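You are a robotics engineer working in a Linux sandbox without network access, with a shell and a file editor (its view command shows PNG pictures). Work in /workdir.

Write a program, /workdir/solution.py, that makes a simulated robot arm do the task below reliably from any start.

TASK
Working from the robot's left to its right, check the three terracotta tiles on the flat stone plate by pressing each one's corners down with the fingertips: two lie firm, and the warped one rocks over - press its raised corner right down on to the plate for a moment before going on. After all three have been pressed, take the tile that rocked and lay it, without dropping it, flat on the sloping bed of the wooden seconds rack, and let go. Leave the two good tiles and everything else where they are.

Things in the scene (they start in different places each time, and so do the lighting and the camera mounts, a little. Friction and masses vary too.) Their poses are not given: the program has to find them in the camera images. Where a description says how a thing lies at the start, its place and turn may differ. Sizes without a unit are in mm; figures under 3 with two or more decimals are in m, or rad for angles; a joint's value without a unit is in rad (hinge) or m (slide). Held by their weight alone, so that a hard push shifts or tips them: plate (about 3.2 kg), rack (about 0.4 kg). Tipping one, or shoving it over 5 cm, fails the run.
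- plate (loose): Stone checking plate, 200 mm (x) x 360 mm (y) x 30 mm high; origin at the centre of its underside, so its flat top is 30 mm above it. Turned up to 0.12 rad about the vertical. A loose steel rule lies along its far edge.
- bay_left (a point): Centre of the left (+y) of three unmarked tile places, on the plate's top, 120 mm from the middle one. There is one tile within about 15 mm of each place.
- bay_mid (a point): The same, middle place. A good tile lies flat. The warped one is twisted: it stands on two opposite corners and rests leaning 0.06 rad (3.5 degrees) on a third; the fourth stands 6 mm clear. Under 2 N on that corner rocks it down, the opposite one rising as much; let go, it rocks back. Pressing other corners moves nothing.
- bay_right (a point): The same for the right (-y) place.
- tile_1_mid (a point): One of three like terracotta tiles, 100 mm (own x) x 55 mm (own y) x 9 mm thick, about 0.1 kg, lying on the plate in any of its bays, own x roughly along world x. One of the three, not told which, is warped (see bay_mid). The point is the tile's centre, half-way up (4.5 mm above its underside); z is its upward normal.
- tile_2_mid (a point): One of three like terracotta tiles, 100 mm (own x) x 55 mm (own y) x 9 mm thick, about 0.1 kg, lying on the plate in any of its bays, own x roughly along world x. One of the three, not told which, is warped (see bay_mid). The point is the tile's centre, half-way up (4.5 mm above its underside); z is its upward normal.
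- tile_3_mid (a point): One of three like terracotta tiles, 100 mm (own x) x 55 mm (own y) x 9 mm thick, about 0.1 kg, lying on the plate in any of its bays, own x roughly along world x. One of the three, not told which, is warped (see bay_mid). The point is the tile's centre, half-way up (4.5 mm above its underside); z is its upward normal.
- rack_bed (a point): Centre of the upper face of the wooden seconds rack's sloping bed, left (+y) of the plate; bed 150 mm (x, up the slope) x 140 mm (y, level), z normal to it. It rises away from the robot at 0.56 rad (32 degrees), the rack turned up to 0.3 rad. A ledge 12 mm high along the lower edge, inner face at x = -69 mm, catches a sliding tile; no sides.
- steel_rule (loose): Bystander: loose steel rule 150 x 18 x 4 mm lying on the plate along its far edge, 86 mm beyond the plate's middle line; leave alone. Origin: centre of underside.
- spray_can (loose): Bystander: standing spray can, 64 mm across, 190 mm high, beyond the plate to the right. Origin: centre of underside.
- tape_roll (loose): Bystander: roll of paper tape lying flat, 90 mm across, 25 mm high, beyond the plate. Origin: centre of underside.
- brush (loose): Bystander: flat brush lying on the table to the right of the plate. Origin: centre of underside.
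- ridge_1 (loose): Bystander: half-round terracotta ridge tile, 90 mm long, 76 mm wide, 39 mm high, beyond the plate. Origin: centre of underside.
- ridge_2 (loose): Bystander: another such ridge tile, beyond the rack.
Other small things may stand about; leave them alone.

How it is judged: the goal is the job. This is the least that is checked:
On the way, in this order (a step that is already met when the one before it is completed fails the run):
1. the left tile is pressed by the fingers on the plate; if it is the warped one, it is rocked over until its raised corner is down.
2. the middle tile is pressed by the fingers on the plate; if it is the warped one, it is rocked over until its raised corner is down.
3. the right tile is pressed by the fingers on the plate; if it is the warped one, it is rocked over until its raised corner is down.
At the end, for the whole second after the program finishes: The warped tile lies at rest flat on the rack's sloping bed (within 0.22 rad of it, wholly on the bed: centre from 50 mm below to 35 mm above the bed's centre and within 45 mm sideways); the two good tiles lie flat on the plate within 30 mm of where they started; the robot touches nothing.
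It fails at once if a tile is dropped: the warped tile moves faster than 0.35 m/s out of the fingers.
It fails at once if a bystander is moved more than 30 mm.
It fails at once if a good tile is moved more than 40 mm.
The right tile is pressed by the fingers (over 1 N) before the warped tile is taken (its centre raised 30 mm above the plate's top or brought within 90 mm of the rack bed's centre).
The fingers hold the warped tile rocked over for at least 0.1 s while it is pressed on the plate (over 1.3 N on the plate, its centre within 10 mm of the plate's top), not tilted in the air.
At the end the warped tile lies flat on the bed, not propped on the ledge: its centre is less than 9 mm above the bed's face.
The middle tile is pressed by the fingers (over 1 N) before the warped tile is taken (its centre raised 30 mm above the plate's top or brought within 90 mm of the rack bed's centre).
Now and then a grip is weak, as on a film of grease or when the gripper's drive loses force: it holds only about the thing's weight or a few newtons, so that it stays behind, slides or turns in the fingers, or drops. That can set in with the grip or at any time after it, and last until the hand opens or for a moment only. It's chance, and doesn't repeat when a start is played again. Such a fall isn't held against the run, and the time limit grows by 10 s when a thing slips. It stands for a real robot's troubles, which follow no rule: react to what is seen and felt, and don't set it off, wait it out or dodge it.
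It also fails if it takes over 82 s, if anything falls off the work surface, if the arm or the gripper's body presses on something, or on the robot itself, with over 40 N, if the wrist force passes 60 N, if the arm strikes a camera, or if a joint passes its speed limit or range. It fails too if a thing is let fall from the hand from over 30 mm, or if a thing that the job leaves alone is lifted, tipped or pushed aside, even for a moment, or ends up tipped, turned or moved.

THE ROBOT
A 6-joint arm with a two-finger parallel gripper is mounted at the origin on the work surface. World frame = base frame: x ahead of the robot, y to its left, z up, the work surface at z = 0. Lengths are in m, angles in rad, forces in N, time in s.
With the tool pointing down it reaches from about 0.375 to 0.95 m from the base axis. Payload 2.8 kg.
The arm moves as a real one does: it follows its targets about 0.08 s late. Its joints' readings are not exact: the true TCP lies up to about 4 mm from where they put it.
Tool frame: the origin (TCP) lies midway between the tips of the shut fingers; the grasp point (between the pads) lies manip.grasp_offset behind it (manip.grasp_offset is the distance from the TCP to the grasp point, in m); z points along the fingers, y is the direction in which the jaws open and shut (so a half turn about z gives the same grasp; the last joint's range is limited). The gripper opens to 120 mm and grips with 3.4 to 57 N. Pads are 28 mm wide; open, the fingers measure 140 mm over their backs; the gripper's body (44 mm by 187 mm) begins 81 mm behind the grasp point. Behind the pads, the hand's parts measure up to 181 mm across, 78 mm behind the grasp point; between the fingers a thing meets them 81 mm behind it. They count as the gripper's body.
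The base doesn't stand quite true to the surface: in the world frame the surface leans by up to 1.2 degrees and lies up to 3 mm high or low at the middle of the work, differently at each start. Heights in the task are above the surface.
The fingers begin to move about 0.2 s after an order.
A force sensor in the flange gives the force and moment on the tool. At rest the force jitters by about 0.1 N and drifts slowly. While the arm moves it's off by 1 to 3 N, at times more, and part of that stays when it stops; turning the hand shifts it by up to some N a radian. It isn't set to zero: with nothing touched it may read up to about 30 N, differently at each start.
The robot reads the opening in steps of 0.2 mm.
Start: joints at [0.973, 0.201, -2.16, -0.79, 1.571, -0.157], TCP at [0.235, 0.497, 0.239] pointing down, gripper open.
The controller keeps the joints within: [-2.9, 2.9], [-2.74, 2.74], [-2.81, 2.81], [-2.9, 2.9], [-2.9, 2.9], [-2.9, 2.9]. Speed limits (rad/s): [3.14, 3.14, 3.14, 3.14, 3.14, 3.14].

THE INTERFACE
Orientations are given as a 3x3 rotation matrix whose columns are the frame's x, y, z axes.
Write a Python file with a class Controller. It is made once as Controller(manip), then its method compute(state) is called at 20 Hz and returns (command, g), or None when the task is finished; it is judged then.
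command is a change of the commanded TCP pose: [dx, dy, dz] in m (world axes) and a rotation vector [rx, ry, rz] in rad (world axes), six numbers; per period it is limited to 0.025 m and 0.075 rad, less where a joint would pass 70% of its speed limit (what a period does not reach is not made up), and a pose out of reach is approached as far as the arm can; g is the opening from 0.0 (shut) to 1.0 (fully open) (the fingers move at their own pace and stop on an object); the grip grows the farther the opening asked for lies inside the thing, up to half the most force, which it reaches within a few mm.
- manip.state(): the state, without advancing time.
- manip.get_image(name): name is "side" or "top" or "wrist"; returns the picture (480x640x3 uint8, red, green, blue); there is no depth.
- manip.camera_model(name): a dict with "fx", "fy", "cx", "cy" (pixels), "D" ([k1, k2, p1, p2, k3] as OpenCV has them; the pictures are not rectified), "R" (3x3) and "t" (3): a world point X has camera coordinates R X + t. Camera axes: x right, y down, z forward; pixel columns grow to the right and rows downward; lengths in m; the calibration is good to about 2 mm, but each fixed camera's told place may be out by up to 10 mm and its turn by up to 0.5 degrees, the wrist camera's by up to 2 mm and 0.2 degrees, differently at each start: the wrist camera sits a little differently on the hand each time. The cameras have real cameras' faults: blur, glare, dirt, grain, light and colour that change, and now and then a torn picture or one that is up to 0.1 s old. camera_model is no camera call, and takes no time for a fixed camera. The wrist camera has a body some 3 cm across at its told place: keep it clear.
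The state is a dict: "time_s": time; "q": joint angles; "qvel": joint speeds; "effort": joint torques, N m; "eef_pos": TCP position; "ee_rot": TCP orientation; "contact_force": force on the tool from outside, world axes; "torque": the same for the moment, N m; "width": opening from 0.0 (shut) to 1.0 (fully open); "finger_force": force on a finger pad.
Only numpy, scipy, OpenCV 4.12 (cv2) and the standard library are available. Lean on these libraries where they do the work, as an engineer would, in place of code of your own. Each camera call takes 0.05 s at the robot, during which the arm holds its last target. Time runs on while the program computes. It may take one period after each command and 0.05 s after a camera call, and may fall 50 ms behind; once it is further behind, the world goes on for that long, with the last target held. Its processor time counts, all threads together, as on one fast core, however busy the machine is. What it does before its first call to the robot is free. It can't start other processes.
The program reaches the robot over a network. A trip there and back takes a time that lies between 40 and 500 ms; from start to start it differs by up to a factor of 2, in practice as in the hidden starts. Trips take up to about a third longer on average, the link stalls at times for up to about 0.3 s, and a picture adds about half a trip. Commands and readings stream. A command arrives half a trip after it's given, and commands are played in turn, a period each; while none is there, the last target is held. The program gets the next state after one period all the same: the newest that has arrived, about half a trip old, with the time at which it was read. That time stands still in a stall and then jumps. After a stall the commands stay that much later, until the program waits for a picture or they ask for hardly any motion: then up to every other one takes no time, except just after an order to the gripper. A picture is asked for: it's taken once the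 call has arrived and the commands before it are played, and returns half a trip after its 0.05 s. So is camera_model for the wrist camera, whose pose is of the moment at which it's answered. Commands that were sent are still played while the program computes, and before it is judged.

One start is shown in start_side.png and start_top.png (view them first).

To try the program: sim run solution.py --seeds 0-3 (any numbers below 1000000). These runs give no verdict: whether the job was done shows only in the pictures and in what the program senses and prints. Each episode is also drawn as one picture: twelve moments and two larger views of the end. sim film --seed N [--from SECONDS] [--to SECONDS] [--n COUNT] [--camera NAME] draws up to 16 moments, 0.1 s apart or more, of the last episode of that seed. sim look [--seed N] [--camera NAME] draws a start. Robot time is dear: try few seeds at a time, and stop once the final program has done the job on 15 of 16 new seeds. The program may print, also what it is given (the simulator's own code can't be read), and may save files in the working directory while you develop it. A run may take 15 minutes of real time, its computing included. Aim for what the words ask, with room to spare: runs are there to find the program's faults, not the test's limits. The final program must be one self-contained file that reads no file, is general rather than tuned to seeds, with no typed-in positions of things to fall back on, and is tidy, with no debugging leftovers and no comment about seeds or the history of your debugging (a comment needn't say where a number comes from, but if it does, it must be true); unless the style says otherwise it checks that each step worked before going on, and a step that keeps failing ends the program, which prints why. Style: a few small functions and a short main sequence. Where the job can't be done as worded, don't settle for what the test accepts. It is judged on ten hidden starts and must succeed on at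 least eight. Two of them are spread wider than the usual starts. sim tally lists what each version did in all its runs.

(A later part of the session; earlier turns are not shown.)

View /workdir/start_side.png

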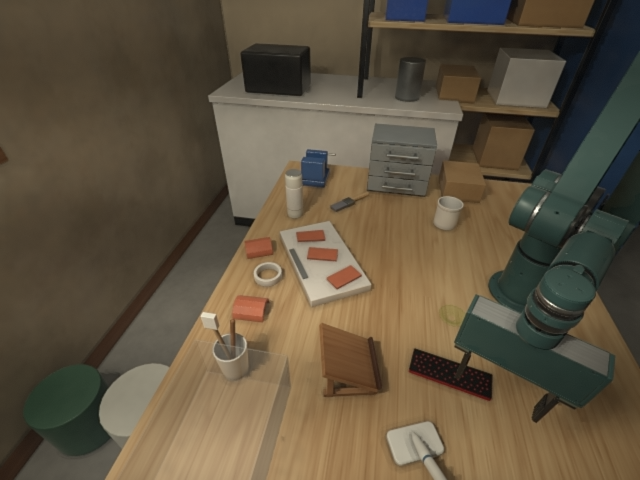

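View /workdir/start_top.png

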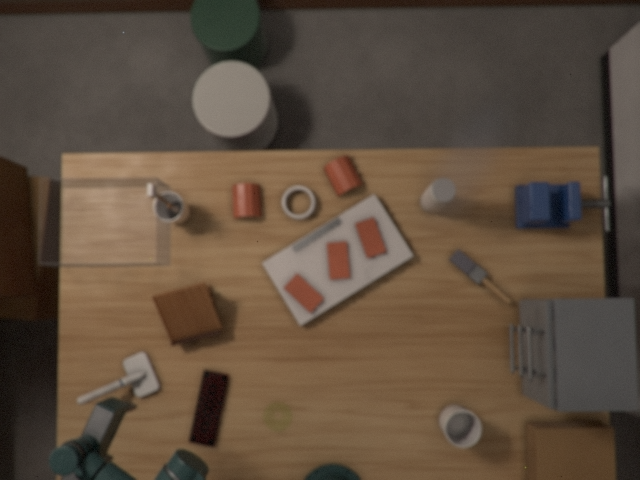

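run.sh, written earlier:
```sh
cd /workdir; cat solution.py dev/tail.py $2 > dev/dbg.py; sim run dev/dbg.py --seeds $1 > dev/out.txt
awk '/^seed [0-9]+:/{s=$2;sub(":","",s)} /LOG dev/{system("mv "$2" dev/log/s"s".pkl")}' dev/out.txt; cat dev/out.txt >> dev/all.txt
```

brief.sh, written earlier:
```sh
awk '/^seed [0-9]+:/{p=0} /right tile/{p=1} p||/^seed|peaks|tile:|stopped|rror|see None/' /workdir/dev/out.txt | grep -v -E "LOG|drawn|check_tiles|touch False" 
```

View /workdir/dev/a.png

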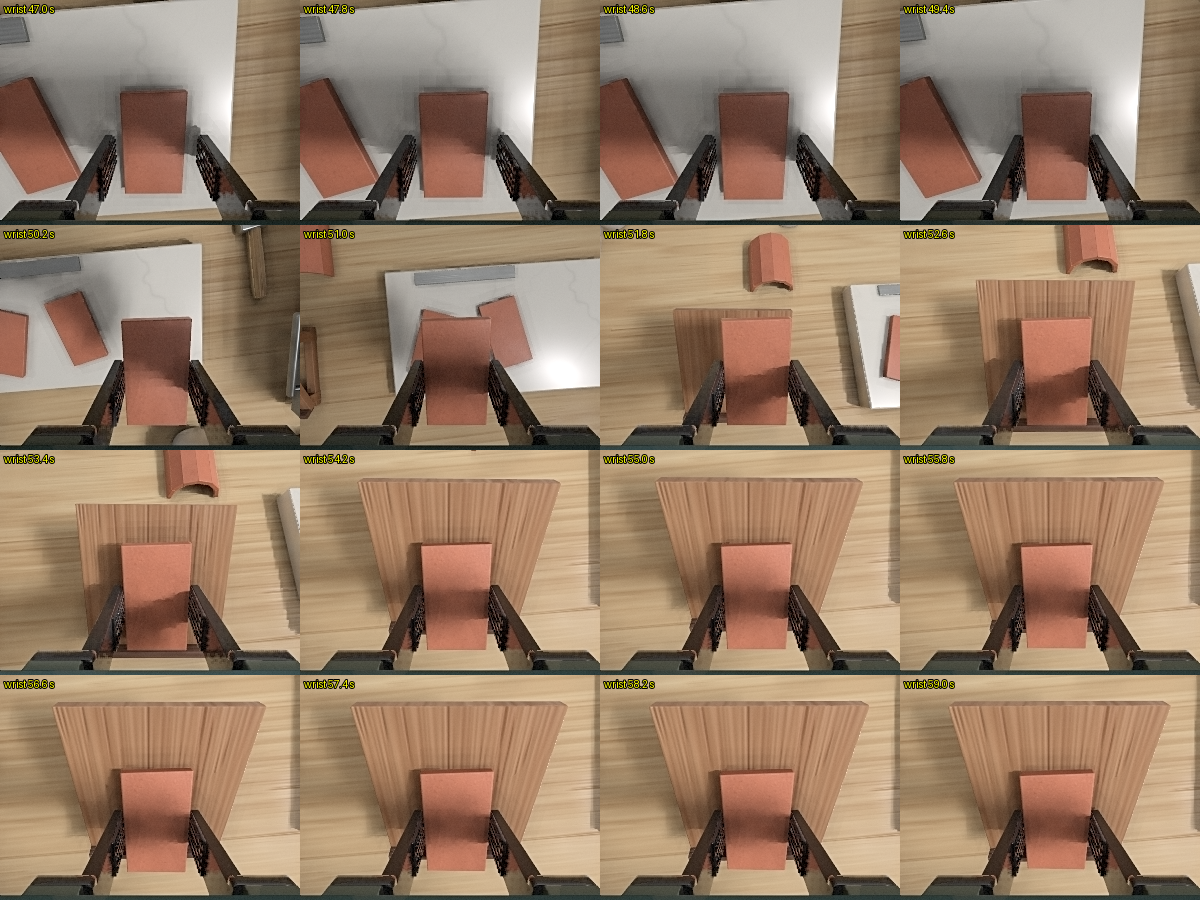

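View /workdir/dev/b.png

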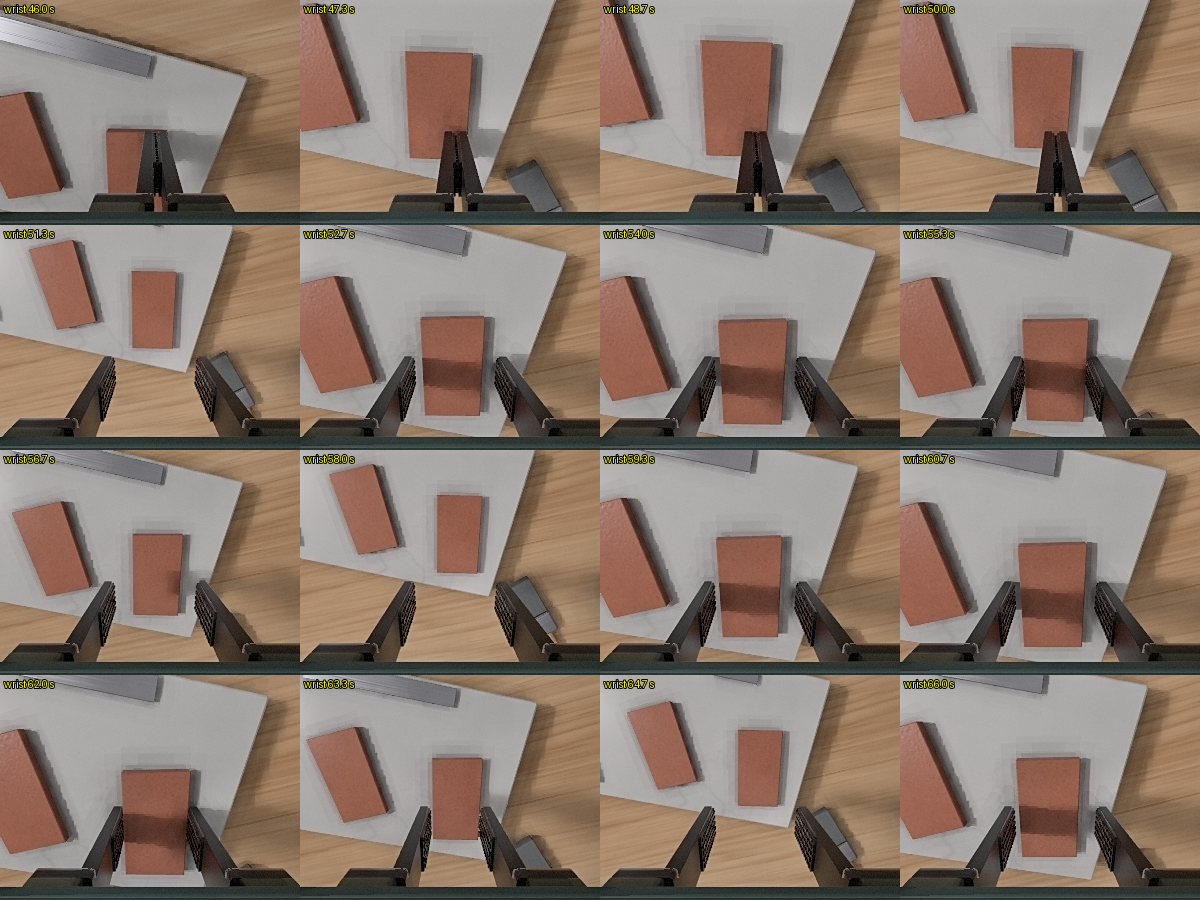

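```bash
cd /workdir; bash dev/run.sh 1004,1007; bash dev/brief.sh | head -22; grep -A60 "seed 1007:" dev/out.txt | cut -c1-110; python3 dev/show.py 1004:17,18,19 1007:2,3,4,5,8,-2
```

View /workdir/dev/a.png

```text
seed 1004: ran (82.36 s, 0.94 s of it while the program computed)
  peaks (forces smoothed over 0.04 s; joint_speed as a share of its limit): {'wrist_N': 20.21, 'joint_speed': 0.5}
    left tile: seen to rock by 0.2 mm, felt to be warped by 0.7 mm
    middle tile: seen to rock by 0.4 mm, felt to be warped by 0.4 mm
    right tile: seen to rock by 5.3 mm, felt to be warped by 6.9 mm
    44.9 see <[ 453.4 -284.5   30.1] ypr[-127.8    0.     0. ]> pic17
    48.6 touch True tcp [ 452.8 -284.9   24.3] w 71.1 ff 7.3
    49.2 pick <[-1.   0.   4.5] ypr[-0.1  3.1 -2.8]> tcp [ 454.5 -284.    24.2] w 54.6 ff 29.6
    53.1 see <[10.   0.   4.5] ypr[  -0.1 -345.6   -2.8]> pic18
    53.1 carry <[10.   0.   4.5] ypr[  -0.1 -345.6   -2.8]> tcp [442.7 199.   85.7] w 54.6 ff 28.5
    54.7 touch True tcp [433.  201.8  77.4] w 54.6 ff 28.5
    60.0 lay <[457.1 197.7  75.5] ypr[ -90. -560.    0.]> pic18
    63.2 see None pic21
    64.4 search <[317.1 328.3   4.5] ypr[1250.    0.    0.]> pic22
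    67.4 see None pic25
    69.0 search <[365.6 198.8  34.5] ypr[-350.    0.    0.]> pic26
    72.0 see <[366.9 199.5  34.9] ypr[-133.3 -335.6   24.1]> pic27
    80.3 pick None tcp [372.6 198.7  16.5] w 71.1 ff 0.0
    stopped: time is up, and the tile has not been seen lying on the rack
seed 1007: ran (64.32 s, 0.88 s of it while the program computed)
  peaks (forces smoothed over 0.04 s; joint_speed as a share of its limit): {'wrist_N': 11.3, 'joint_speed': 0.3}
    4.7 see None pic3
seed 1007: ran (64.32 s, 0.88 s of it while the program computed)
  peaks (forces smoothed over 0.04 s; joint_speed as a share of its limit): {'wrist_N': 11.3, 'joint_speed': 0
  printed:
    0.5 find_layout ((<[628.4 -45.4  34.5] ypr[-280.    0.    0.]>, <[ 589.1 -163.9   34.5] ypr[40.  0.  0.]>,
    4.7 see None pic3
    6.8 see None pic6
    8.7 see <[674.1 214.3  77. ] ypr[ 240. -560.    0.]> pic7
    10.7 see <[640.1 -36.7  32.1] ypr[-251.5    0.     0. ]> pic8
    12.9 touch True tcp [607.9 -10.3  37.7] w 0.4 ff 1.9
    13.2 see <[640.4 -36.3  31.7] ypr[-260.7    0.     0. ]> pic9
    15.9 touch True tcp [682.3 -29.8  38.8] w 0.4 ff 2.8
    16.2 see <[639.5 -35.6  31.7] ypr[-260.2    0.     0. ]> pic10
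    18.1 touch True tcp [673.1 -64.8  38.9] w 0.4 ff 2.5
    18.4 see <[639.7 -36.5  31.7] ypr[-254.2    0.     0. ]> pic11
    20.8 touch True tcp [598.5 -44.7  37.8] w 0.4 ff 2.1
    21.0 see <[640.7 -36.2  31.4] ypr[-269.6    0.     0. ]> pic12
    left tile: seen to rock by 0.0 mm, felt to be warped by 0.2 mm
    23.4 see <[ 601.  -156.8   32.7] ypr[20.3  0.   0. ]> pic13
    26.0 touch True tcp [ 561.7 -142.2   38. ] w 0.4 ff 1.4
    26.3 see <[ 601.8 -156.3   32.7] ypr[19.5  0.   0. ]> pic14
    28.8 touch True tcp [ 639.1 -139.9   39. ] w 0.4 ff 2.2
    29.0 see <[ 600.  -154.2   32.7] ypr[-16.8   0.    0. ]> pic15
    31.0 touch True tcp [ 638.9 -175.5   39.2] w 0.4 ff 1.9
    31.3 see <[ 601.4 -155.9   32.6] ypr[12.1  0.   0. ]> pic16
    33.6 touch True tcp [ 562.8 -177.2   38.2] w 0.4 ff 2.3
    33.9 see <[ 601.6 -155.9   32.3] ypr[20.1  0.   0. ]> pic17
    middle tile: seen to rock by 0.6 mm, felt to be warped by 0.2 mm
    36.2 see <[ 546.7 -257.1   33.2] ypr[-236.    0.    0.]> pic18
    38.6 touch True tcp [ 513.8 -231.6   38.5] w 0.4 ff 1.8
    38.8 see <[ 546.9 -257.4   33.7] ypr[-240.    0.    0.]> pic19
    41.3 touch True tcp [ 589.3 -249.9   38.9] w 0.4 ff 1.9
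    41.6 see <[ 547.5 -256.3   33.6] ypr[-224.9    0.     0. ]> pic20
    43.8 touch True tcp [ 581.6 -283.4   39.3] w 0.4 ff 2.0
    44.1 see <[ 547.6 -257.4   33.6] ypr[-228.3    0.     0. ]> pic21
    46.4 touch True tcp [ 506.2 -267.3   38.1] w 0.4 ff 1.7
    46.7 see <[ 546.7 -258.5   34.7] ypr[-220.1    0.     0. ]> pic22
    right tile: seen to rock by 5.5 mm, felt to be warped by 5.0 mm
    47.7 check_tiles ((<[640.7 -36.2  31.4] ypr[-269.6    0.     0. ]>, <[ 601.6 -155.9   32.3] ypr[20.1  0.  
    48.7 see <[ 544.9 -258.2   33.3] ypr[-240.4    0.     0. ]> pic23
    50.7 touch False tcp [ 544.6 -259.4   35.6] w 71.1 ff 0.0
    51.8 touch True tcp [ 545.1 -259.8   29.7] w 71.1 ff 4.7
    52.5 pick <[-1.6 -0.   4.5] ypr[1.4 3.4 2.4]> tcp [ 546.1 -260.    29.7] w 54.6 ff 29.9
    56.5 see <[-2.1 -0.   4.5] ypr[1.4 3.4 2.4]> pic24
    56.5 carry <[-2.1 -0.   4.5] ypr[1.4 3.4 2.4]> tcp [659.7 211.2  83.8] w 54.6 ff 28.5
    59.0 touch True tcp [669.6 212.7  71.9] w 54.6 ff 28.6
    59.4 lay <[673.6 214.2  74.6] ypr[ 240. -560.    0.]> pic24
    62.9 see <[655.7 210.1  69.4] ypr[ 260.3 -559.9  -10.8]> pic25
    the warped tile lies on the rack
    LOG dev/log/43184.pkl
seed 1004 drawn, picture: /workdir/pics/film_39_1004.png
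seed 1007 drawn, picture: /workdir/pics/film_39_1007.png
2 run
mv: cannot stat 'dev/log/38783.pkl': No such file or directory
```

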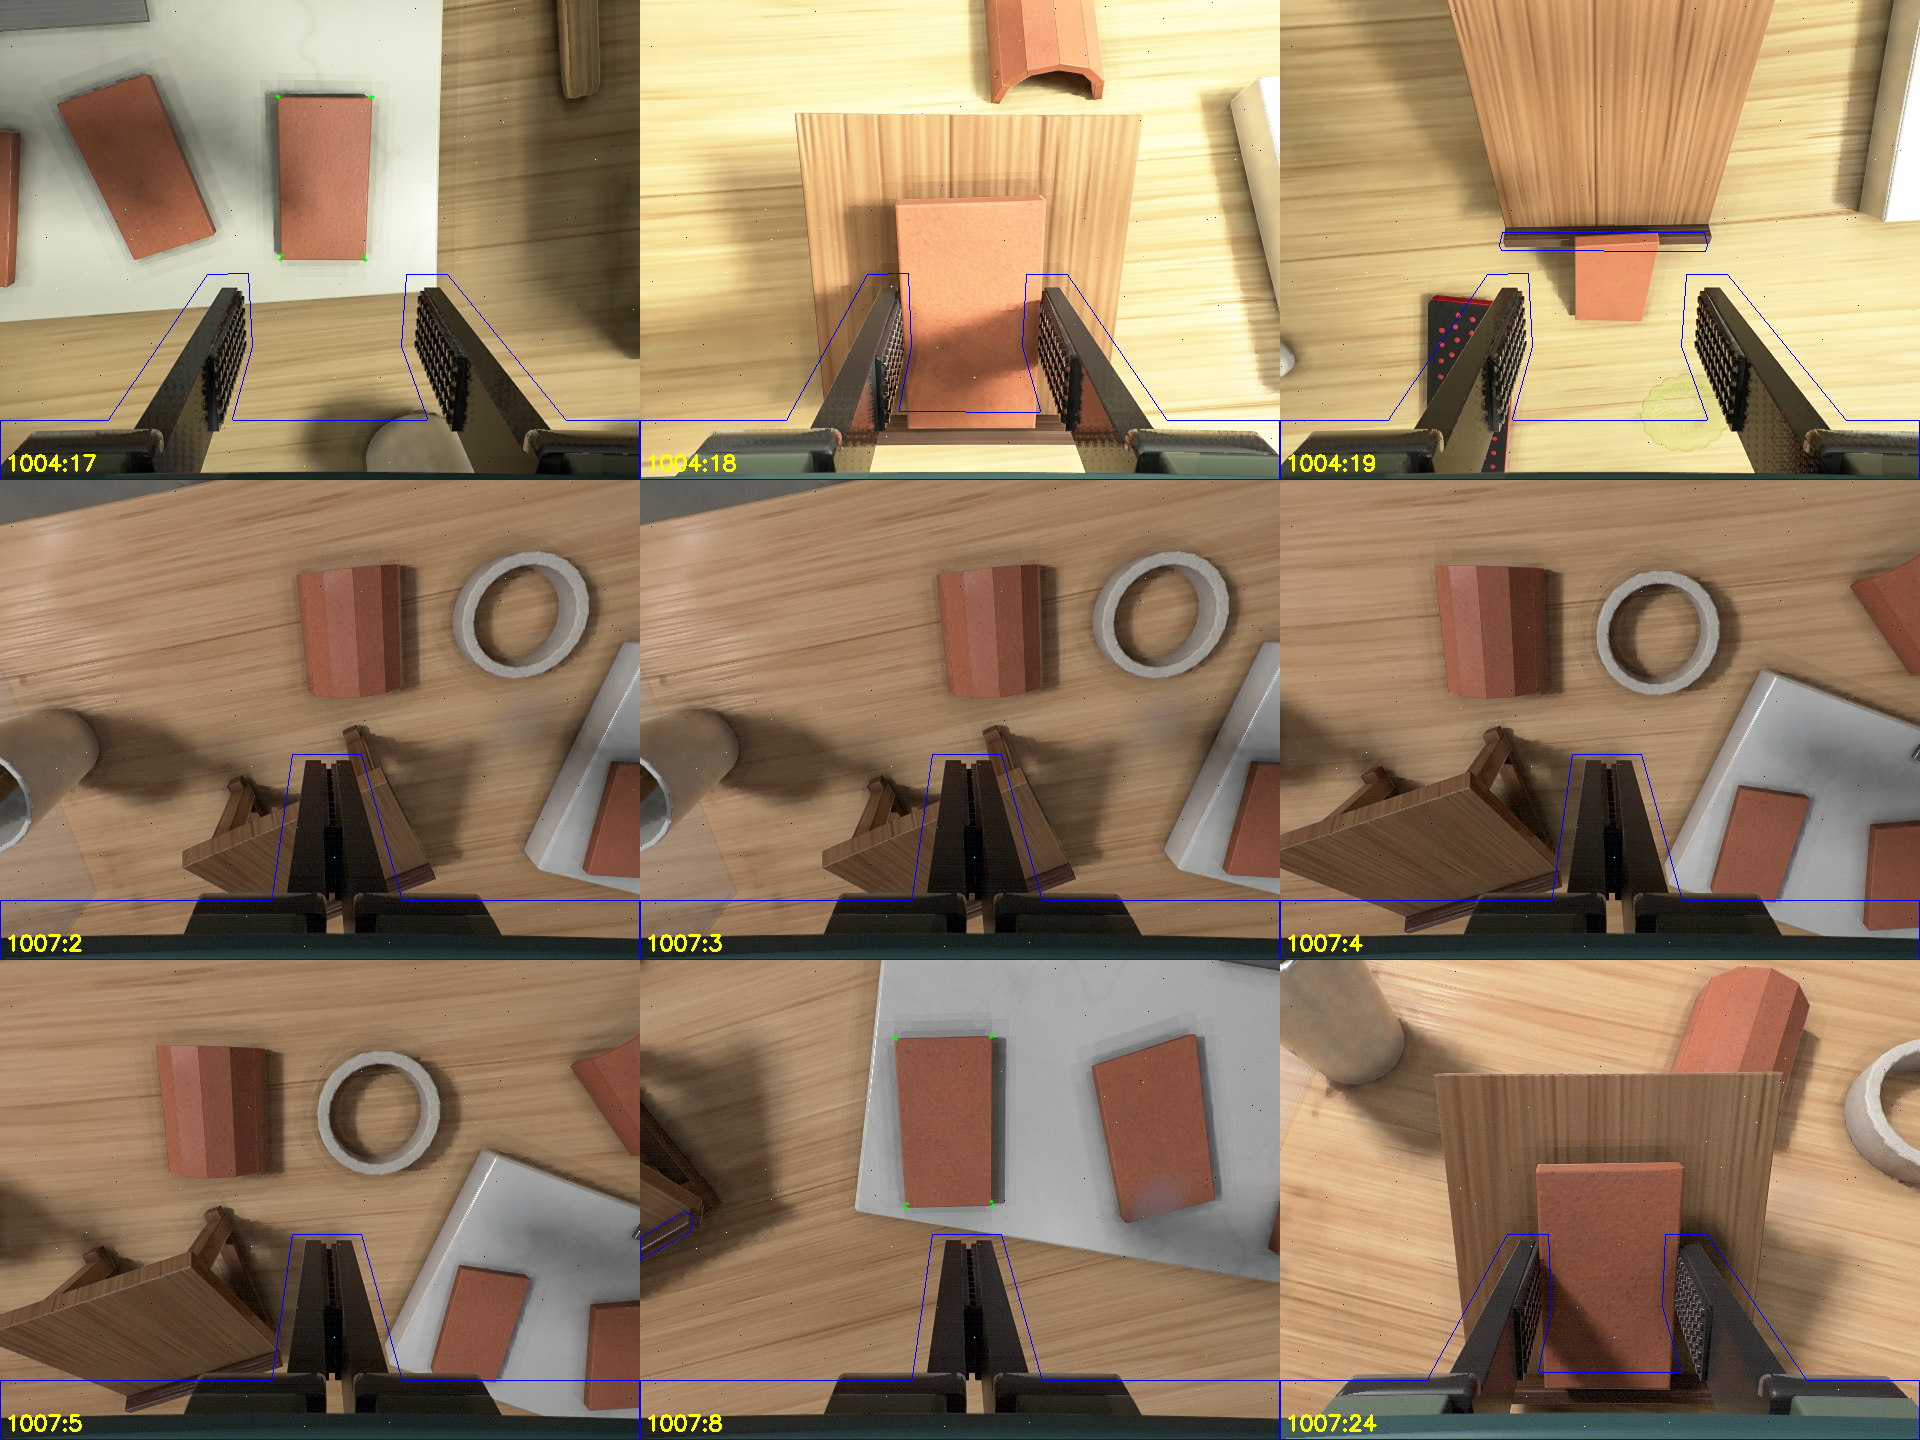

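```bash
cd /workdir; cp solution.py dev/v1.py; cat > dev/t9.py <<'E'
import sys;sys.path.insert(0,'dev')
from show import *
c=pickle.load(open('dev/cams.pkl','rb'))['top']
cols=[30*RED-1.5*LIGHT,40*CLAY-2*LIGHT,40*CLAY-5*LIGHT,25*CLAY-2*LIGHT,60*CLAY-4*LIGHT,15*RED+25*CLAY-4*LIGHT]
M=[]
for i in list(range(96))+[1007]:
    if i<96: v=View(cv2.imread(f'dev/top/{i}.png')[...,::-1].copy(),c,camera_pose(c))
    else: v=load(i)[1][0]
    S=survey(v);true=S.racks[0 if i<96 else 2].p;pl=S.tiles[1].p;row=[]
    for col in cols:
        r=[x for x in islice(rectangles(v,col,(.135,.145),np.r_[pl[:2]+[0,.4],.077],.32,fan(np.eye(3),.6,.1),.005,least=0),8) if x[1].p[0]>.36]
        d=[np.linalg.norm(x[1].p-true) for x in r]
        row.append(max([x[0] for x,k in zip(r,d) if k<.025]+[0])-max([x[0] for x,k in zip(r,d) if k>=.025]+[0]))
    M.append(row)
M=np.array(M);np.set_printoptions(precision=2);print(np.sort(M,0)[:6],M.mean(0),M[-1],M.argmin(0))
E
OMP_NUM_THREADS=1 python3 dev/t9.py &
PYTHONPATH=dev python3 - <<'E'
import time;time.sleep(3)
from ed import *
rep('''    clay = map_coordinates(view.log @ CLAY, at, order=1, mode="nearest")
    if seen.any():      # level the top face down to the duller side faces
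        clay = np.minimum(clay, np.median(clay[seen][:, [0, -1]], 0) @ [0.55, 0.45])
''','''    if seen.sum() < 25:
        return None
    # Of the hues that are blind to shadows, take the one that best tells the tile from what is behind it.
    hues = np.stack([map_coordinates(view.log @ hue, at, order=1, mode="nearest") for hue in (RED, WARM)], -1)
    inner, outer = hues[seen, 0], hues[seen, -1]
    clay = hues @ np.linalg.solve(np.cov(inner.T) + np.cov(outer.T) + 2e-4 * np.eye(2), (inner - outer).mean(0))
    # Level the top face down to the duller side faces.
    clay = np.minimum(clay, np.median(clay[seen][:, [0, -1]], 0) @ [0.55, 0.45])
''')
rep('''        points, normals, edges = tile_edges(view, moved(x), search)
        if len(points) < 25:
            return None
''','''        outline = tile_edges(view, moved(x), search)
        if outline is None:
            return None
        points, normals, edges = outline
''')
rep("outlines = [(pressed, view, tile, *tile_edges(view, tile, 8)) for pressed, view, tile in sightings]","outlines = [(pressed, view, tile, *outline) for pressed, view, tile in sightings\n                if (outline := tile_edges(view, tile, 8))]")
fn('see_held','''
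def see_held(view, hand, held, bed):
    """Pose in the hand of a tile that may have slid along the pads."""
    view.hide(bed, LEDGE, LEDGE_SIZE)
    tile = fit_tile(view, compose(hand, held), np.abs(held.R.T).round() @ [0.01, 0.002, 0], (0, 0, 0.02))
    return tile and Pose(relative(tile, hand).p * [1, 0, 1], held.R)
''')
save()
E
cat > dev/t10.py <<'E'
import sys;sys.path.insert(0,'dev')
from show import *
import v1
for s in sys.argv[1:]:
    L,V,E=load(s);o=s
    for e in E[-4:]:
        v=V[e[0]];a=[Pose(*x) for x in e[2] if isinstance(x,tuple) and len(x)==2]
        if e[1]=='see_held':
            hand=Pose(*e[5]);h=a[-2] if np.linalg.norm(a[-2].p)<.1 else relative(a[-2],hand)
            r=see_held(v,hand,h,a[-1]);o+=f' held {r and (r.p-h.p)*1000}'
        if e[1]=='see_tile':
            r=see_tile(v,*a);o+=f' tile {r and e[3] and (r.p-e[3][0])*1000}'
            if e is E[-1] and r: o+=f' onbed {relative(r,a[1]).p*1000} {lies_on(r,a[1])}'
    print(o)
E
S="3 4 5 6 7 8 9 11 28 41 60 82 1004 1007"; OMP_NUM_THREADS=1 python3 dev/t10.py $S;  OMP_NUM_THREADS=1 python3 dev/t6.py 0 1 2 $S | awk '{printf "%s:%s %s (%s)%s",$1,$2,$4,$6,($2==2?"\n":"   ")}'; wait
```

```text
3 tile [-0.1 -0.  -0.2] held [-1.6 -0.   0. ] held [-1.4 -0.   0. ] tile [ 0.   0.  -0.2] onbed [-22.5  -1.3   5.3] True
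4 tile [-0.  -0.  -0.1] held [-1.1  0.  -0. ] held [-0.1  0.  -0. ] tile [-0.  -0.1 -0.3] onbed [-19.8  -2.5   4.2] True
5 tile [-0.1 -0.1 -0.4] held [-0.4 -0.   0. ] held [-0.5 -0.   0. ] tile [-2.9 -1.4 11.5] onbed [-16.   -4.2  15.7] False
6 tile None tile [-0.  -0.1  0.1] held [ 0.2  0.2 -0. ] tile [ 0.  -0.   0.1] onbed [-6.6  2.7  8.5] True
7 tile [-0.   0.1 -0.4] tile [-0.1  0.  -0.1] tile [-0.   0.  -0.1] onbed [-21.3  -4.3   5.3] True
8 tile [0.  0.1 0.1] tile [-0.  -0.1 -0.4] held [-4.5  0.   0. ] tile [ 0.1 -0.1 -1. ] onbed [-36.8   2.1   8.8] True
9 tile [-0.1 -0.  -0.2] held [-4.2 -0.   0. ] tile [ 0.   0.  -0.3] onbed [-36.2   0.2   4.3] True
11 tile [ 0. -0.  0.] held [-0.7 -0.   0. ] held None tile [ 0.3 -0.2 -1.2] onbed [-19.7  -2.6   4.5] True
28 tile [-0.   0.  -0.1] held [-0.8  0.  -0. ] held [-0.2  0.  -0. ] tile [ 0.   0.  -0.1] onbed [-21.7  -0.4   3. ] True
41 tile [-0.1 -0.  -0.4] held [-0.4 -0.   0. ] held [-0.2 -0.   0. ] tile [ 0.   0.  -0.1] onbed [-19.3  -0.7   7.3] True
60 tile [ 0.  -0.   0.1] held [0.3 0.  0.1] held [0.3 0.  0.1] tile [-1.9  3.5 31.2] onbed [-0.4  3.5 30.2] False
82 tile [-0.1 -0.  -0.5] held [-0.9 -0.   0. ] held [-0.8 -0.   0. ] tile [-0.1  0.   0.6] onbed [-16.9  -1.    7.7] True
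1004 held [ 0.6 -0.   0. ] tile None tile None tile [-1.   0.2 -2.4] onbed [-99.9  -6.3  11.8] False
1007 tile [-0.1 -0.  -0.4] held [-0.8  0.   0. ] tile [ 0.  -0.1  1. ] onbed [-17.8   0.2   6.2] True
0:0 5.7 (0.37)   0:1 0.5 (-0.02)   0:2 0.0 (0.02)
1:0 0.3 (0.03)   1:1 0.5 (0.03)   1:2 4.7 (0.42)
2:0 0.7 (-0.05)   2:1 0.5 (0.00)   2:2 3.3 (0.53)
3:0 0.0 (-0.04)   3:1 5.1 (0.24)   3:2 0.3 (-0.05)
4:0 0.1 (-0.01)   4:1 0.2 (-0.00)   4:2 5.1 (0.28)
5:0 3.6 (0.61)   5:1 0.7 (0.00)   5:2 0.1 (-0.01)
6:0 0.4 (-0.03)   6:1 0.1 (0.00)   6:2 5.2 (0.42)
7:0 0.5 (0.00)   7:1 4.7 (0.37)   7:2 0.4 (0.00)
8:0 0.6 (-0.01)   8:1 0.8 (-0.02)   8:2 3.1 (0.40)
9:0 0.7 (-0.00)   9:1 4.4 (0.26)   9:2 0.7 (-0.01)
11:0 5.4 (0.44)   11:1 0.5 (-0.01)   11:2 0.8 (0.04)
28:0 0.1 (0.03)   28:1 5.6 (0.29)   28:2 0.2 (-0.04)
41:0 4.8 (0.42)   41:1 1.0 (0.02)   41:2 0.7 (0.02)
60:0 5.5 (0.30)   60:1 0.1 (-0.00)   60:2 0.5 (-0.01)
82:0 4.0 (0.25)   82:1 0.9 (0.03)   82:2 0.8 (0.00)
1004:0 0.2 (0.06)   1004:1 0.3 (-0.03)   1004:2 5.2 (0.50)
1007:0 0.3 (0.02)   1007:1 0.5 (0.03)   1007:2 5.2 (0.38)
[[-0.08  0.13  0.04  0.08  0.11  0.05]
 [ 0.06  0.19  0.08  0.12  0.23  0.06]
 [ 0.07  0.23  0.12  0.16  0.23  0.13]
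 [ 0.14  0.24  0.19  0.22  0.26  0.21]
 [ 0.16  0.25  0.21  0.22  0.26  0.21]
 [ 0.17  0.25  0.23  0.22  0.26  0.22]] [0.37 0.43 0.4  0.38 0.44 0.4 ] [-0.08  0.19  0.21  0.12  0.23  0.06] [96 56 56 56 56 56]
```

```bash
cd /workdir; cat > dev/t11.py <<'E'
import sys;sys.path.insert(0,'dev')
from show import *
import solution
o=[];te=solution.tile_edges
def f(v,t,s):
    r=te(v,t,s);im=draw(v,t,str(s))
    if r:
        for e in r[2]: cv2.circle(im,tuple(e.astype(int)),1,(255,255,0),-1)
    o.append(im[60:340,190:480]);return r
solution.tile_edges=f
for s in (5,60):
    L,V,E=load(s);e=E[-1];print(see_tile(V[e[0]],*[Pose(*x) for x in e[2]]))
    while len(o)%6:o.append(o[0]*0)
mont(o,6)
E
python3 dev/t11.py
```

View /workdir/dev/a.png

```text
Pose(p=array([0.5, 0.4, 0.1]), R=array([[ 0.8, -0.2, -0.5],
       [ 0.1,  1. , -0.1],
       [ 0.5,  0. ,  0.8]]))
Pose(p=array([0.4, 0.2, 0.1]), R=array([[ 0.8, -0.2, -0.5],
       [ 0.2,  1. , -0.1],
       [ 0.5,  0. ,  0.8]]))
```

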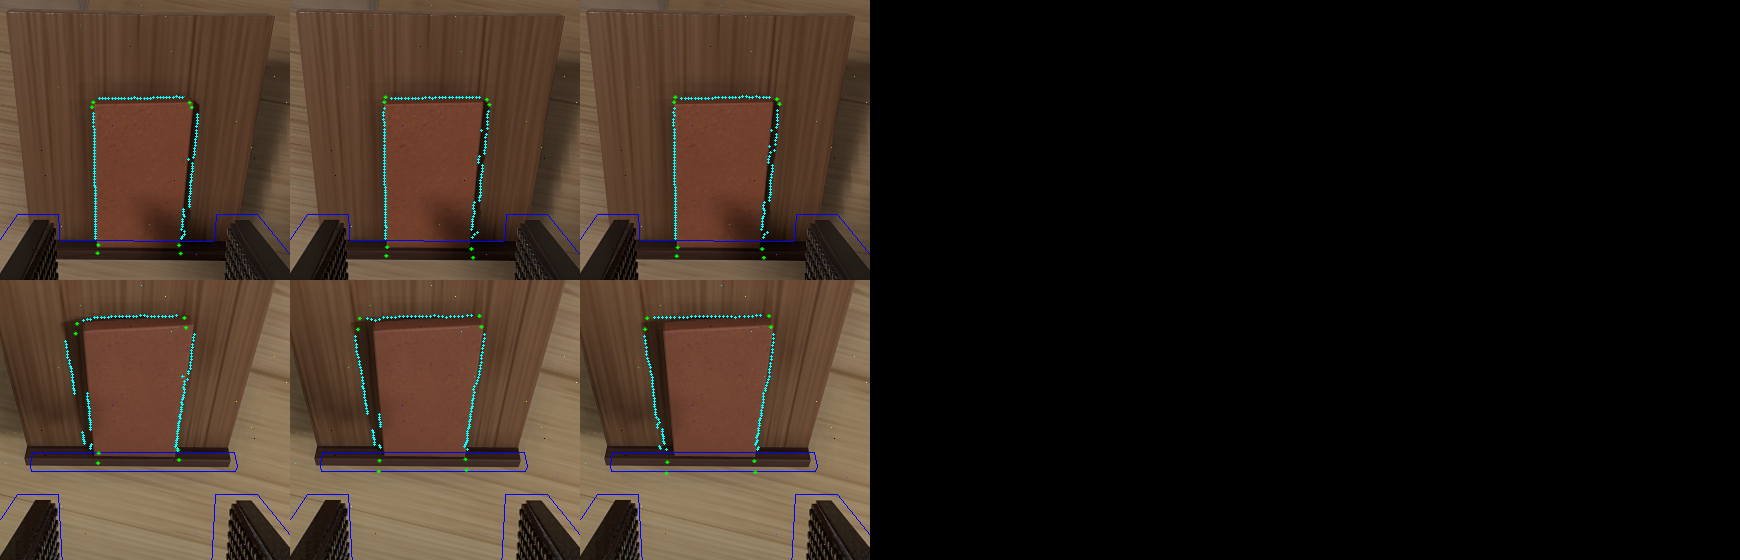

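```bash
cd /workdir; PYTHONPATH=dev python3 - <<'E'
from ed import *
import ed
a=ed.s.index("    # Of the hues that");b=ed.s.index("    # Level the top face")
rep(ed.s[a:b],'''    clay = map_coordinates(view.log @ CLAY, at, order=1, mode="nearest")
''')
rep("30 * RED - 1.5 * LIGHT","50 * CLAY - 3 * LIGHT")
rep("deadline - 10:","deadline - 13:")
rep("deadline - 3.5:","deadline - 4.5:")
rep('''        yield from arm.touch(-normal, height(), 8.0, 0.005)
''','''        yield from arm.touch(-normal, height(), 8.0, 0.005)
        if arm.holds_tile() and height() > 0.01:
            raise Failure("the tile does not go down flat on the bed, and would fall if let go")
''')
save()
E
S="3 4 5 6 7 8 9 11 28 41 60 82 1004 1007"; OMP_NUM_THREADS=1 python3 dev/t10.py $S; bash dev/run.sh 1004,18,56; bash dev/brief.sh; python3 dev/show.py 1004:-1 18:-1 56:-1
```

View /workdir/dev/a.png

```text
3 tile [0. 0. 0.] held [-1.5 -0.   0. ] held [-1.3 -0.   0. ] tile [0. 0. 0.] onbed [-22.4  -1.3   5.5] True
4 tile [0. 0. 0.] held [-0.5  0.  -0. ] held [-0.1  0.  -0. ] tile [0. 0. 0.] onbed [-19.6  -2.4   4.5] True
5 tile [0. 0. 0.] held [-0.4 -0.   0. ] held [-0.5 -0.   0. ] tile [0. 0. 0.] onbed [-19.6  -3.4   4.3] True
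6 tile None tile [0. 0. 0.] held [ 0.2  0.2 -0. ] tile [0. 0. 0.] onbed [-6.7  2.8  8.4] True
7 tile [0. 0. 0.] tile [0. 0. 0.] tile [0. 0. 0.] onbed [-21.2  -4.4   5.3] True
8 tile [0. 0. 0.] tile [0. 0. 0.] held [-4.5  0.   0. ] tile [0. 0. 0.] onbed [-36.3   2.2   9.7] True
9 tile [0. 0. 0.] held [-4.2 -0.   0. ] tile [0. 0. 0.] onbed [-36.1   0.2   4.5] True
11 tile [0. 0. 0.] held [-0.8 -0.   0. ] held [-0.5 -0.   0. ] tile [0. 0. 0.] onbed [-19.3  -2.3   5.6] True
28 tile [0. 0. 0.] held [-0.7  0.  -0. ] held [-0.2  0.  -0. ] tile [0. 0. 0.] onbed [-21.7  -0.4   3.1] True
41 tile [0. 0. 0.] held [-0.4 -0.   0. ] held [-0.1 -0.   0. ] tile [0. 0. 0.] onbed [-19.3  -0.7   7.3] True
60 tile [0. 0. 0.] held [0.3 0.  0.1] held [0.3 0.  0.1] tile [0. 0. 0.] onbed [-16.2  -0.4   3.3] True
82 tile [0. 0. 0.] held [-0.8 -0.   0. ] held [-0.8 -0.   0. ] tile [0. 0. 0.] onbed [-17.1  -1.1   7.2] True
1004 held [ 0.7 -0.   0. ] tile None tile None tile [0. 0. 0.] onbed [-97.8  -6.4  13.3] False
1007 tile [0. 0. 0.] held [-0.8  0.   0. ] tile [0. 0. 0.] onbed [-18.4   0.3   5.3] True
seed 1004: ran (60.76 s, 0.33 s of it while the program computed)
  peaks (forces smoothed over 0.04 s; joint_speed as a share of its limit): {'wrist_N': 22.13, 'joint_speed': 0.5}
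    left tile: seen to rock by 0.6 mm, felt to be warped by 0.3 mm
    middle tile: seen to rock by 0.9 mm, felt to be warped by 0.3 mm
    right tile: seen to rock by 5.6 mm, felt to be warped by 3.8 mm
    44.6 see <[ 450.8 -282.3   29.8] ypr[-132.7    0.     0. ]> pic17
    48.2 touch True tcp [ 450.1 -282.9   24.3] w 71.1 ff 9.2
    48.8 pick <[-0.9  0.   4.5] ypr[-0.7  2.5 -0.3]> tcp [ 451.8 -282.3   24.3] w 54.6 ff 29.9
    52.8 see <[ 0.2 -0.   4.5] ypr[-0.7  2.5 -0.3]> pic18
    52.8 carry <[ 0.2 -0.   4.5] ypr[-0.7  2.5 -0.3]> tcp [442.3 199.4  85.6] w 54.6 ff 28.5
    55.3 touch True tcp [450.7 199.3  70.6] w 54.6 ff 30.7
    55.7 lay <[456.4 198.4  74.2] ypr[ -85. -560.   -0.]> pic18
    59.4 see <[439.  202.6  72.1] ypr[ -97.1 -560.     6.4]> pic19
    the warped tile lies on the rack
seed 18: ran (66.18 s, 0.31 s of it while the program computed)
  peaks (forces smoothed over 0.04 s; joint_speed as a share of its limit): {'wrist_N': 11.02, 'joint_speed': 0.3}
    left tile: seen to rock by 4.5 mm, felt to be warped by 6.1 mm
    middle tile: seen to rock by 0.2 mm, felt to be warped by 0.2 mm
    right tile: seen to rock by 0.8 mm, felt to be warped by 0.5 mm
    42.9 see <[524.7 -19.2  35.8] ypr[-206.9    0.     0. ]> pic17
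    46.5 touch True tcp [526.3 -19.9  30.5] w 71.1 ff 4.9
    47.1 pick <[-1.9  0.   4.5] ypr[ 0.6  4.9 -0.7]> tcp [526.6 -19.6  30.5] w 54.6 ff 30.4
    48.0 carry None tcp [526.9 -20.8  93.9] w 42.9 ff 0.0
    the tile slipped from the fingers
    50.4 see <[523.  -22.8  35.4] ypr[-233.4    0.     0. ]> pic18
    53.7 touch True tcp [523.3 -21.8  30.5] w 71.1 ff 4.6
    54.3 pick <[-0.9  0.   4.5] ypr[-1.2  3.9 -0.6]> tcp [524.  -22.2  30.5] w 54.6 ff 29.6
    58.2 see <[-2.2 -0.   4.5] ypr[-1.2  3.9 -0.6]> pic19
    58.2 carry <[-2.2 -0.   4.5] ypr[-1.2  3.9 -0.6]> tcp [624.9 303.7  87.6] w 54.6 ff 28.6
    60.8 touch True tcp [635.9 307.8  76.2] w 54.6 ff 28.8
    61.2 lay <[639.8 308.1  78.6] ypr[ 270. -560.    0.]> pic19
    64.8 see <[621.8 301.5  74.9] ypr[ 265.2 -560.     2.6]> pic20
    the warped tile lies on the rack
seed 56: ran (60.59 s, 0.33 s of it while the program computed)
  peaks (forces smoothed over 0.04 s; joint_speed as a share of its limit): {'wrist_N': 11.04, 'joint_speed': 0.46}
    left tile: seen to rock by 0.2 mm, felt to be warped by 0.3 mm
    middle tile: seen to rock by 0.3 mm, felt to be warped by 0.2 mm
    right tile: seen to rock by 4.6 mm, felt to be warped by 3.4 mm
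    45.5 see <[ 498.5 -333.    38.9] ypr[230.3   0.    0. ]> pic17
    48.3 touch True tcp [ 479.  -338.2   36. ] w 71.1 ff 4.3
    48.9 pick <[19.   0.   4.4] ypr[2.  3.6 3.2]> tcp [ 480.2 -338.    36.1] w 54.6 ff 28.5
    54.1 see <[20.4 -0.   4.4] ypr[2.  3.6 3.2]> pic19
    54.1 carry <[20.4 -0.   4.4] ypr[2.  3.6 3.2]> tcp [527.8 307.7  72.2] w 54.6 ff 28.5
    55.5 touch True tcp [533.9 308.1  62.9] w 54.6 ff 28.5
    55.7 lay <[560.7 311.2  79.9] ypr[ 130. -560.    0.]> pic19
    59.2 see <[542.  306.2  69. ] ypr[ 152.3 -559.9  -11.8]> pic20
    the warped tile lies on the rack
3 run
```

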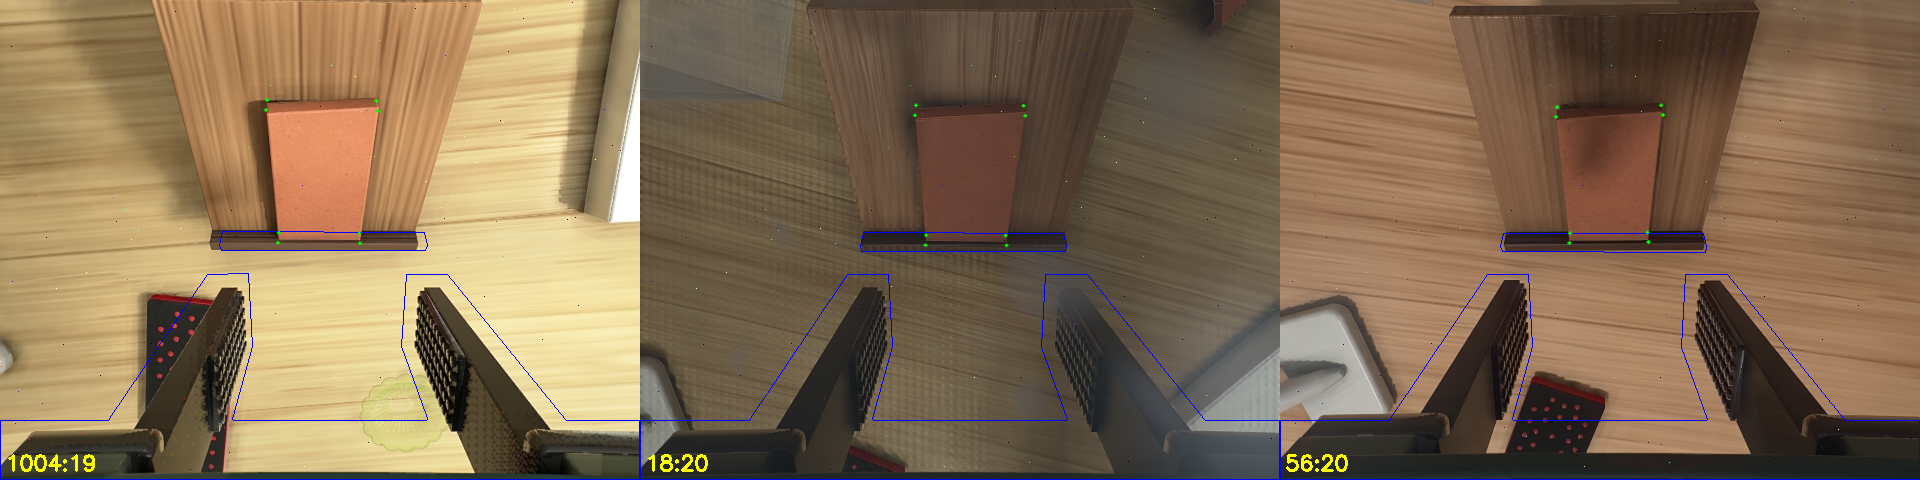

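```bash
cd /workdir; python3 - <<'E'
import sys;sys.path.insert(0,'dev')
from show import *
for s,a,b,k in ((18,46.95,47.75,1),(1004,54.6,57,2)):
    L=pickle.load(open(f'dev/log/s{s}.pkl','rb'))[0];z=[st for st,_ in L if st['time_s']<a-(2 if s==18 else .6)][-1]['contact_force']
    for st,p in L[::k]:
        if a<st['time_s']<b: print(s,'%.2f'%st['time_s'],p*1000,st['eef_pos']*1000,st['contact_force']-z,round(st['finger_force'],1),round(st['width']*120,1))
E
```

```text
18 46.97 [526.3 -19.9  31.5] [526.8 -18.9  30.5] [1.1 3.6 2.7] 1.5 59.4
18 47.02 [526.3 -19.9  31.5] [526.5 -19.6  30.4] [-1.7  2.3  6. ] 30.2 54.6
18 47.07 [526.3 -19.9  32.7] [526.6 -19.6  30.5] [-0.6  1.5  4.2] 30.4 54.6
18 47.12 [526.3 -19.9  36.2] [526.6 -19.6  30.4] [-1.4  2.   5.5] 30.2 54.6
18 47.17 [526.3 -19.9  41.9] [526.6 -19.8  30.5] [-0.3  0.   4.3] 23.7 54.9
18 47.22 [526.3 -19.9  49.5] [526.7 -20.3  30.5] [-0.3 -0.2  4.5] 8.5 55.1
18 47.27 [526.3 -19.9  58.8] [526.6 -20.3  30.6] [-0.1 -0.3  3.5] 6.4 55.1
18 47.31 [526.3 -19.9  69.5] [526.1 -20.1  30.6] [0.4 0.6 1.5] 5.6 54.9
18 47.38 [526.3 -19.9  81. ] [524.9 -20.1  33.6] [-1.1 -0.  -2.8] 6.2 54.9
18 47.42 [526.3 -19.9  93. ] [526.5 -20.2  39.5] [-0.8 -1.7 -1.2] 4.1 54.0
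18 47.47 [526.3 -19.9  93. ] [528.  -20.7  48.4] [-0.  -0.2 -0.8] 0.0 46.8
18 47.52 [526.3 -19.9  93. ] [527.9 -20.6  59.6] [ 0.3 -0.8 -1.5] 0.0 44.1
18 47.58 [526.3 -19.9  93. ] [527.9 -20.6  70.7] [-0.2  0.3 -0.9] 0.0 43.4
18 47.62 [526.3 -19.9  93. ] [528.1 -20.7  80.7] [ 1.8 -0.4 -0.2] 0.0 43.2
18 47.67 [526.3 -19.9  93. ] [530.3 -20.9  93.2] [-1.   0.4  2. ] 0.0 42.9
18 47.73 [526.3 -19.9  93. ] [532.8 -21.5  98.2] [ 3.  -1.3  3. ] 0.0 42.9
1004 54.62 [450.1 198.8  70. ] [449.4 199.3  71.6] [-0.4  0.2  0. ] 28.5 54.6
1004 54.73 [450.4 198.8  69.6] [449.6 199.2  71.2] [-0.5  0.   0.4] 28.5 54.6
1004 54.83 [450.6 198.8  69.2] [449.9 199.2  70.8] [-0.3 -0.   0.1] 28.5 54.6
1004 54.92 [450.2 198.8  69.8] [450.1 199.2  70.6] [-1.6 -0.2  2.1] 29.9 54.6
1004 55.02 [450.2 198.8  69.8] [450.5 199.3  70.6] [-2.3 -0.5  4.1] 30.8 54.6
1004 55.11 [450.2 198.8  69.8] [450.7 199.3  70.6] [-1.5 -0.3  4.3] 30.5 54.6
1004 55.23 [450.2 198.8  69.8] [450.7 199.3  70.6] [-1.7 -0.1  4.3] 30.7 54.6
1004 55.33 [449.3 198.9  69.3] [450.7 199.3  70.6] [-1.6 -0.4  4.3] 30.7 54.6
1004 55.42 [447.1 199.1  68.1] [450.7 199.3  70.6] [-1.8 -0.3  4.3] 30.7 54.6
1004 55.52 [444.6 199.4  66.7] [450.7 199.3  70.6] [-1.5 -0.4  4.7] 30.7 54.6
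1004 55.62 [443.  199.5  65.7] [450.6 199.3  70.4] [1.4 1.4 9.4] 30.5 54.6
1004 55.73 [442.8 199.6  65.6] [449.  198.9  69.4] [1.8 0.7 9.5] 30.8 54.6
1004 55.83 [442.8 199.6  65.6] [447.2 198.8  68.3] [ 1.6  0.5 10.5] 31.3 54.6
1004 55.92 [442.8 199.6  65.6] [446.7 198.8  68. ] [ 1.3  0.2 10.5] 31.3 54.6
1004 56.02 [442.8 199.6  65.6] [446.7 198.8  68. ] [ 1.4  0.2 10.3] 31.3 54.6
1004 56.12 [442.8 199.6  65.6] [446.9 196.9  68.2] [ 0.2 -3.2 11.2] 4.1 67.5
1004 56.22 [442.8 199.6  65.6] [446.7 196.8  68.3] [-2.3 -4.2 12.8] 5.3 70.6
1004 56.33 [442.1 199.6  70.1] [446.7 196.9  68.3] [-0.9 -4.  12.3] 4.9 70.8
1004 56.42 [440.6 199.7  81.5] [446.7 196.9  68.3] [-0.6 -3.8 12.1] 4.7 71.1
1004 56.52 [438.8 199.9  94.4] [443.8 197.4  66.9] [-0.2  0.6 -2.3] 0.0 71.1
1004 56.62 [437.6 200.  102.9] [441.3 197.7  76.7] [-0.1 -0.6  1. ] 0.0 71.1
1004 56.72 [437.4 200.  104.2] [439.7 198.3  89.4] [1.6 0.  0.4] 0.0 71.1
1004 56.83 [436.9 200.1 104.9] [438.6 198.9 100.9] [-0.4 -0.   1.1] 0.0 71.1
1004 56.92 [435.8 200.1 106.3] [438.  199.3 103.4] [-0.1 -0.2  0.7] 0.0 71.1
```

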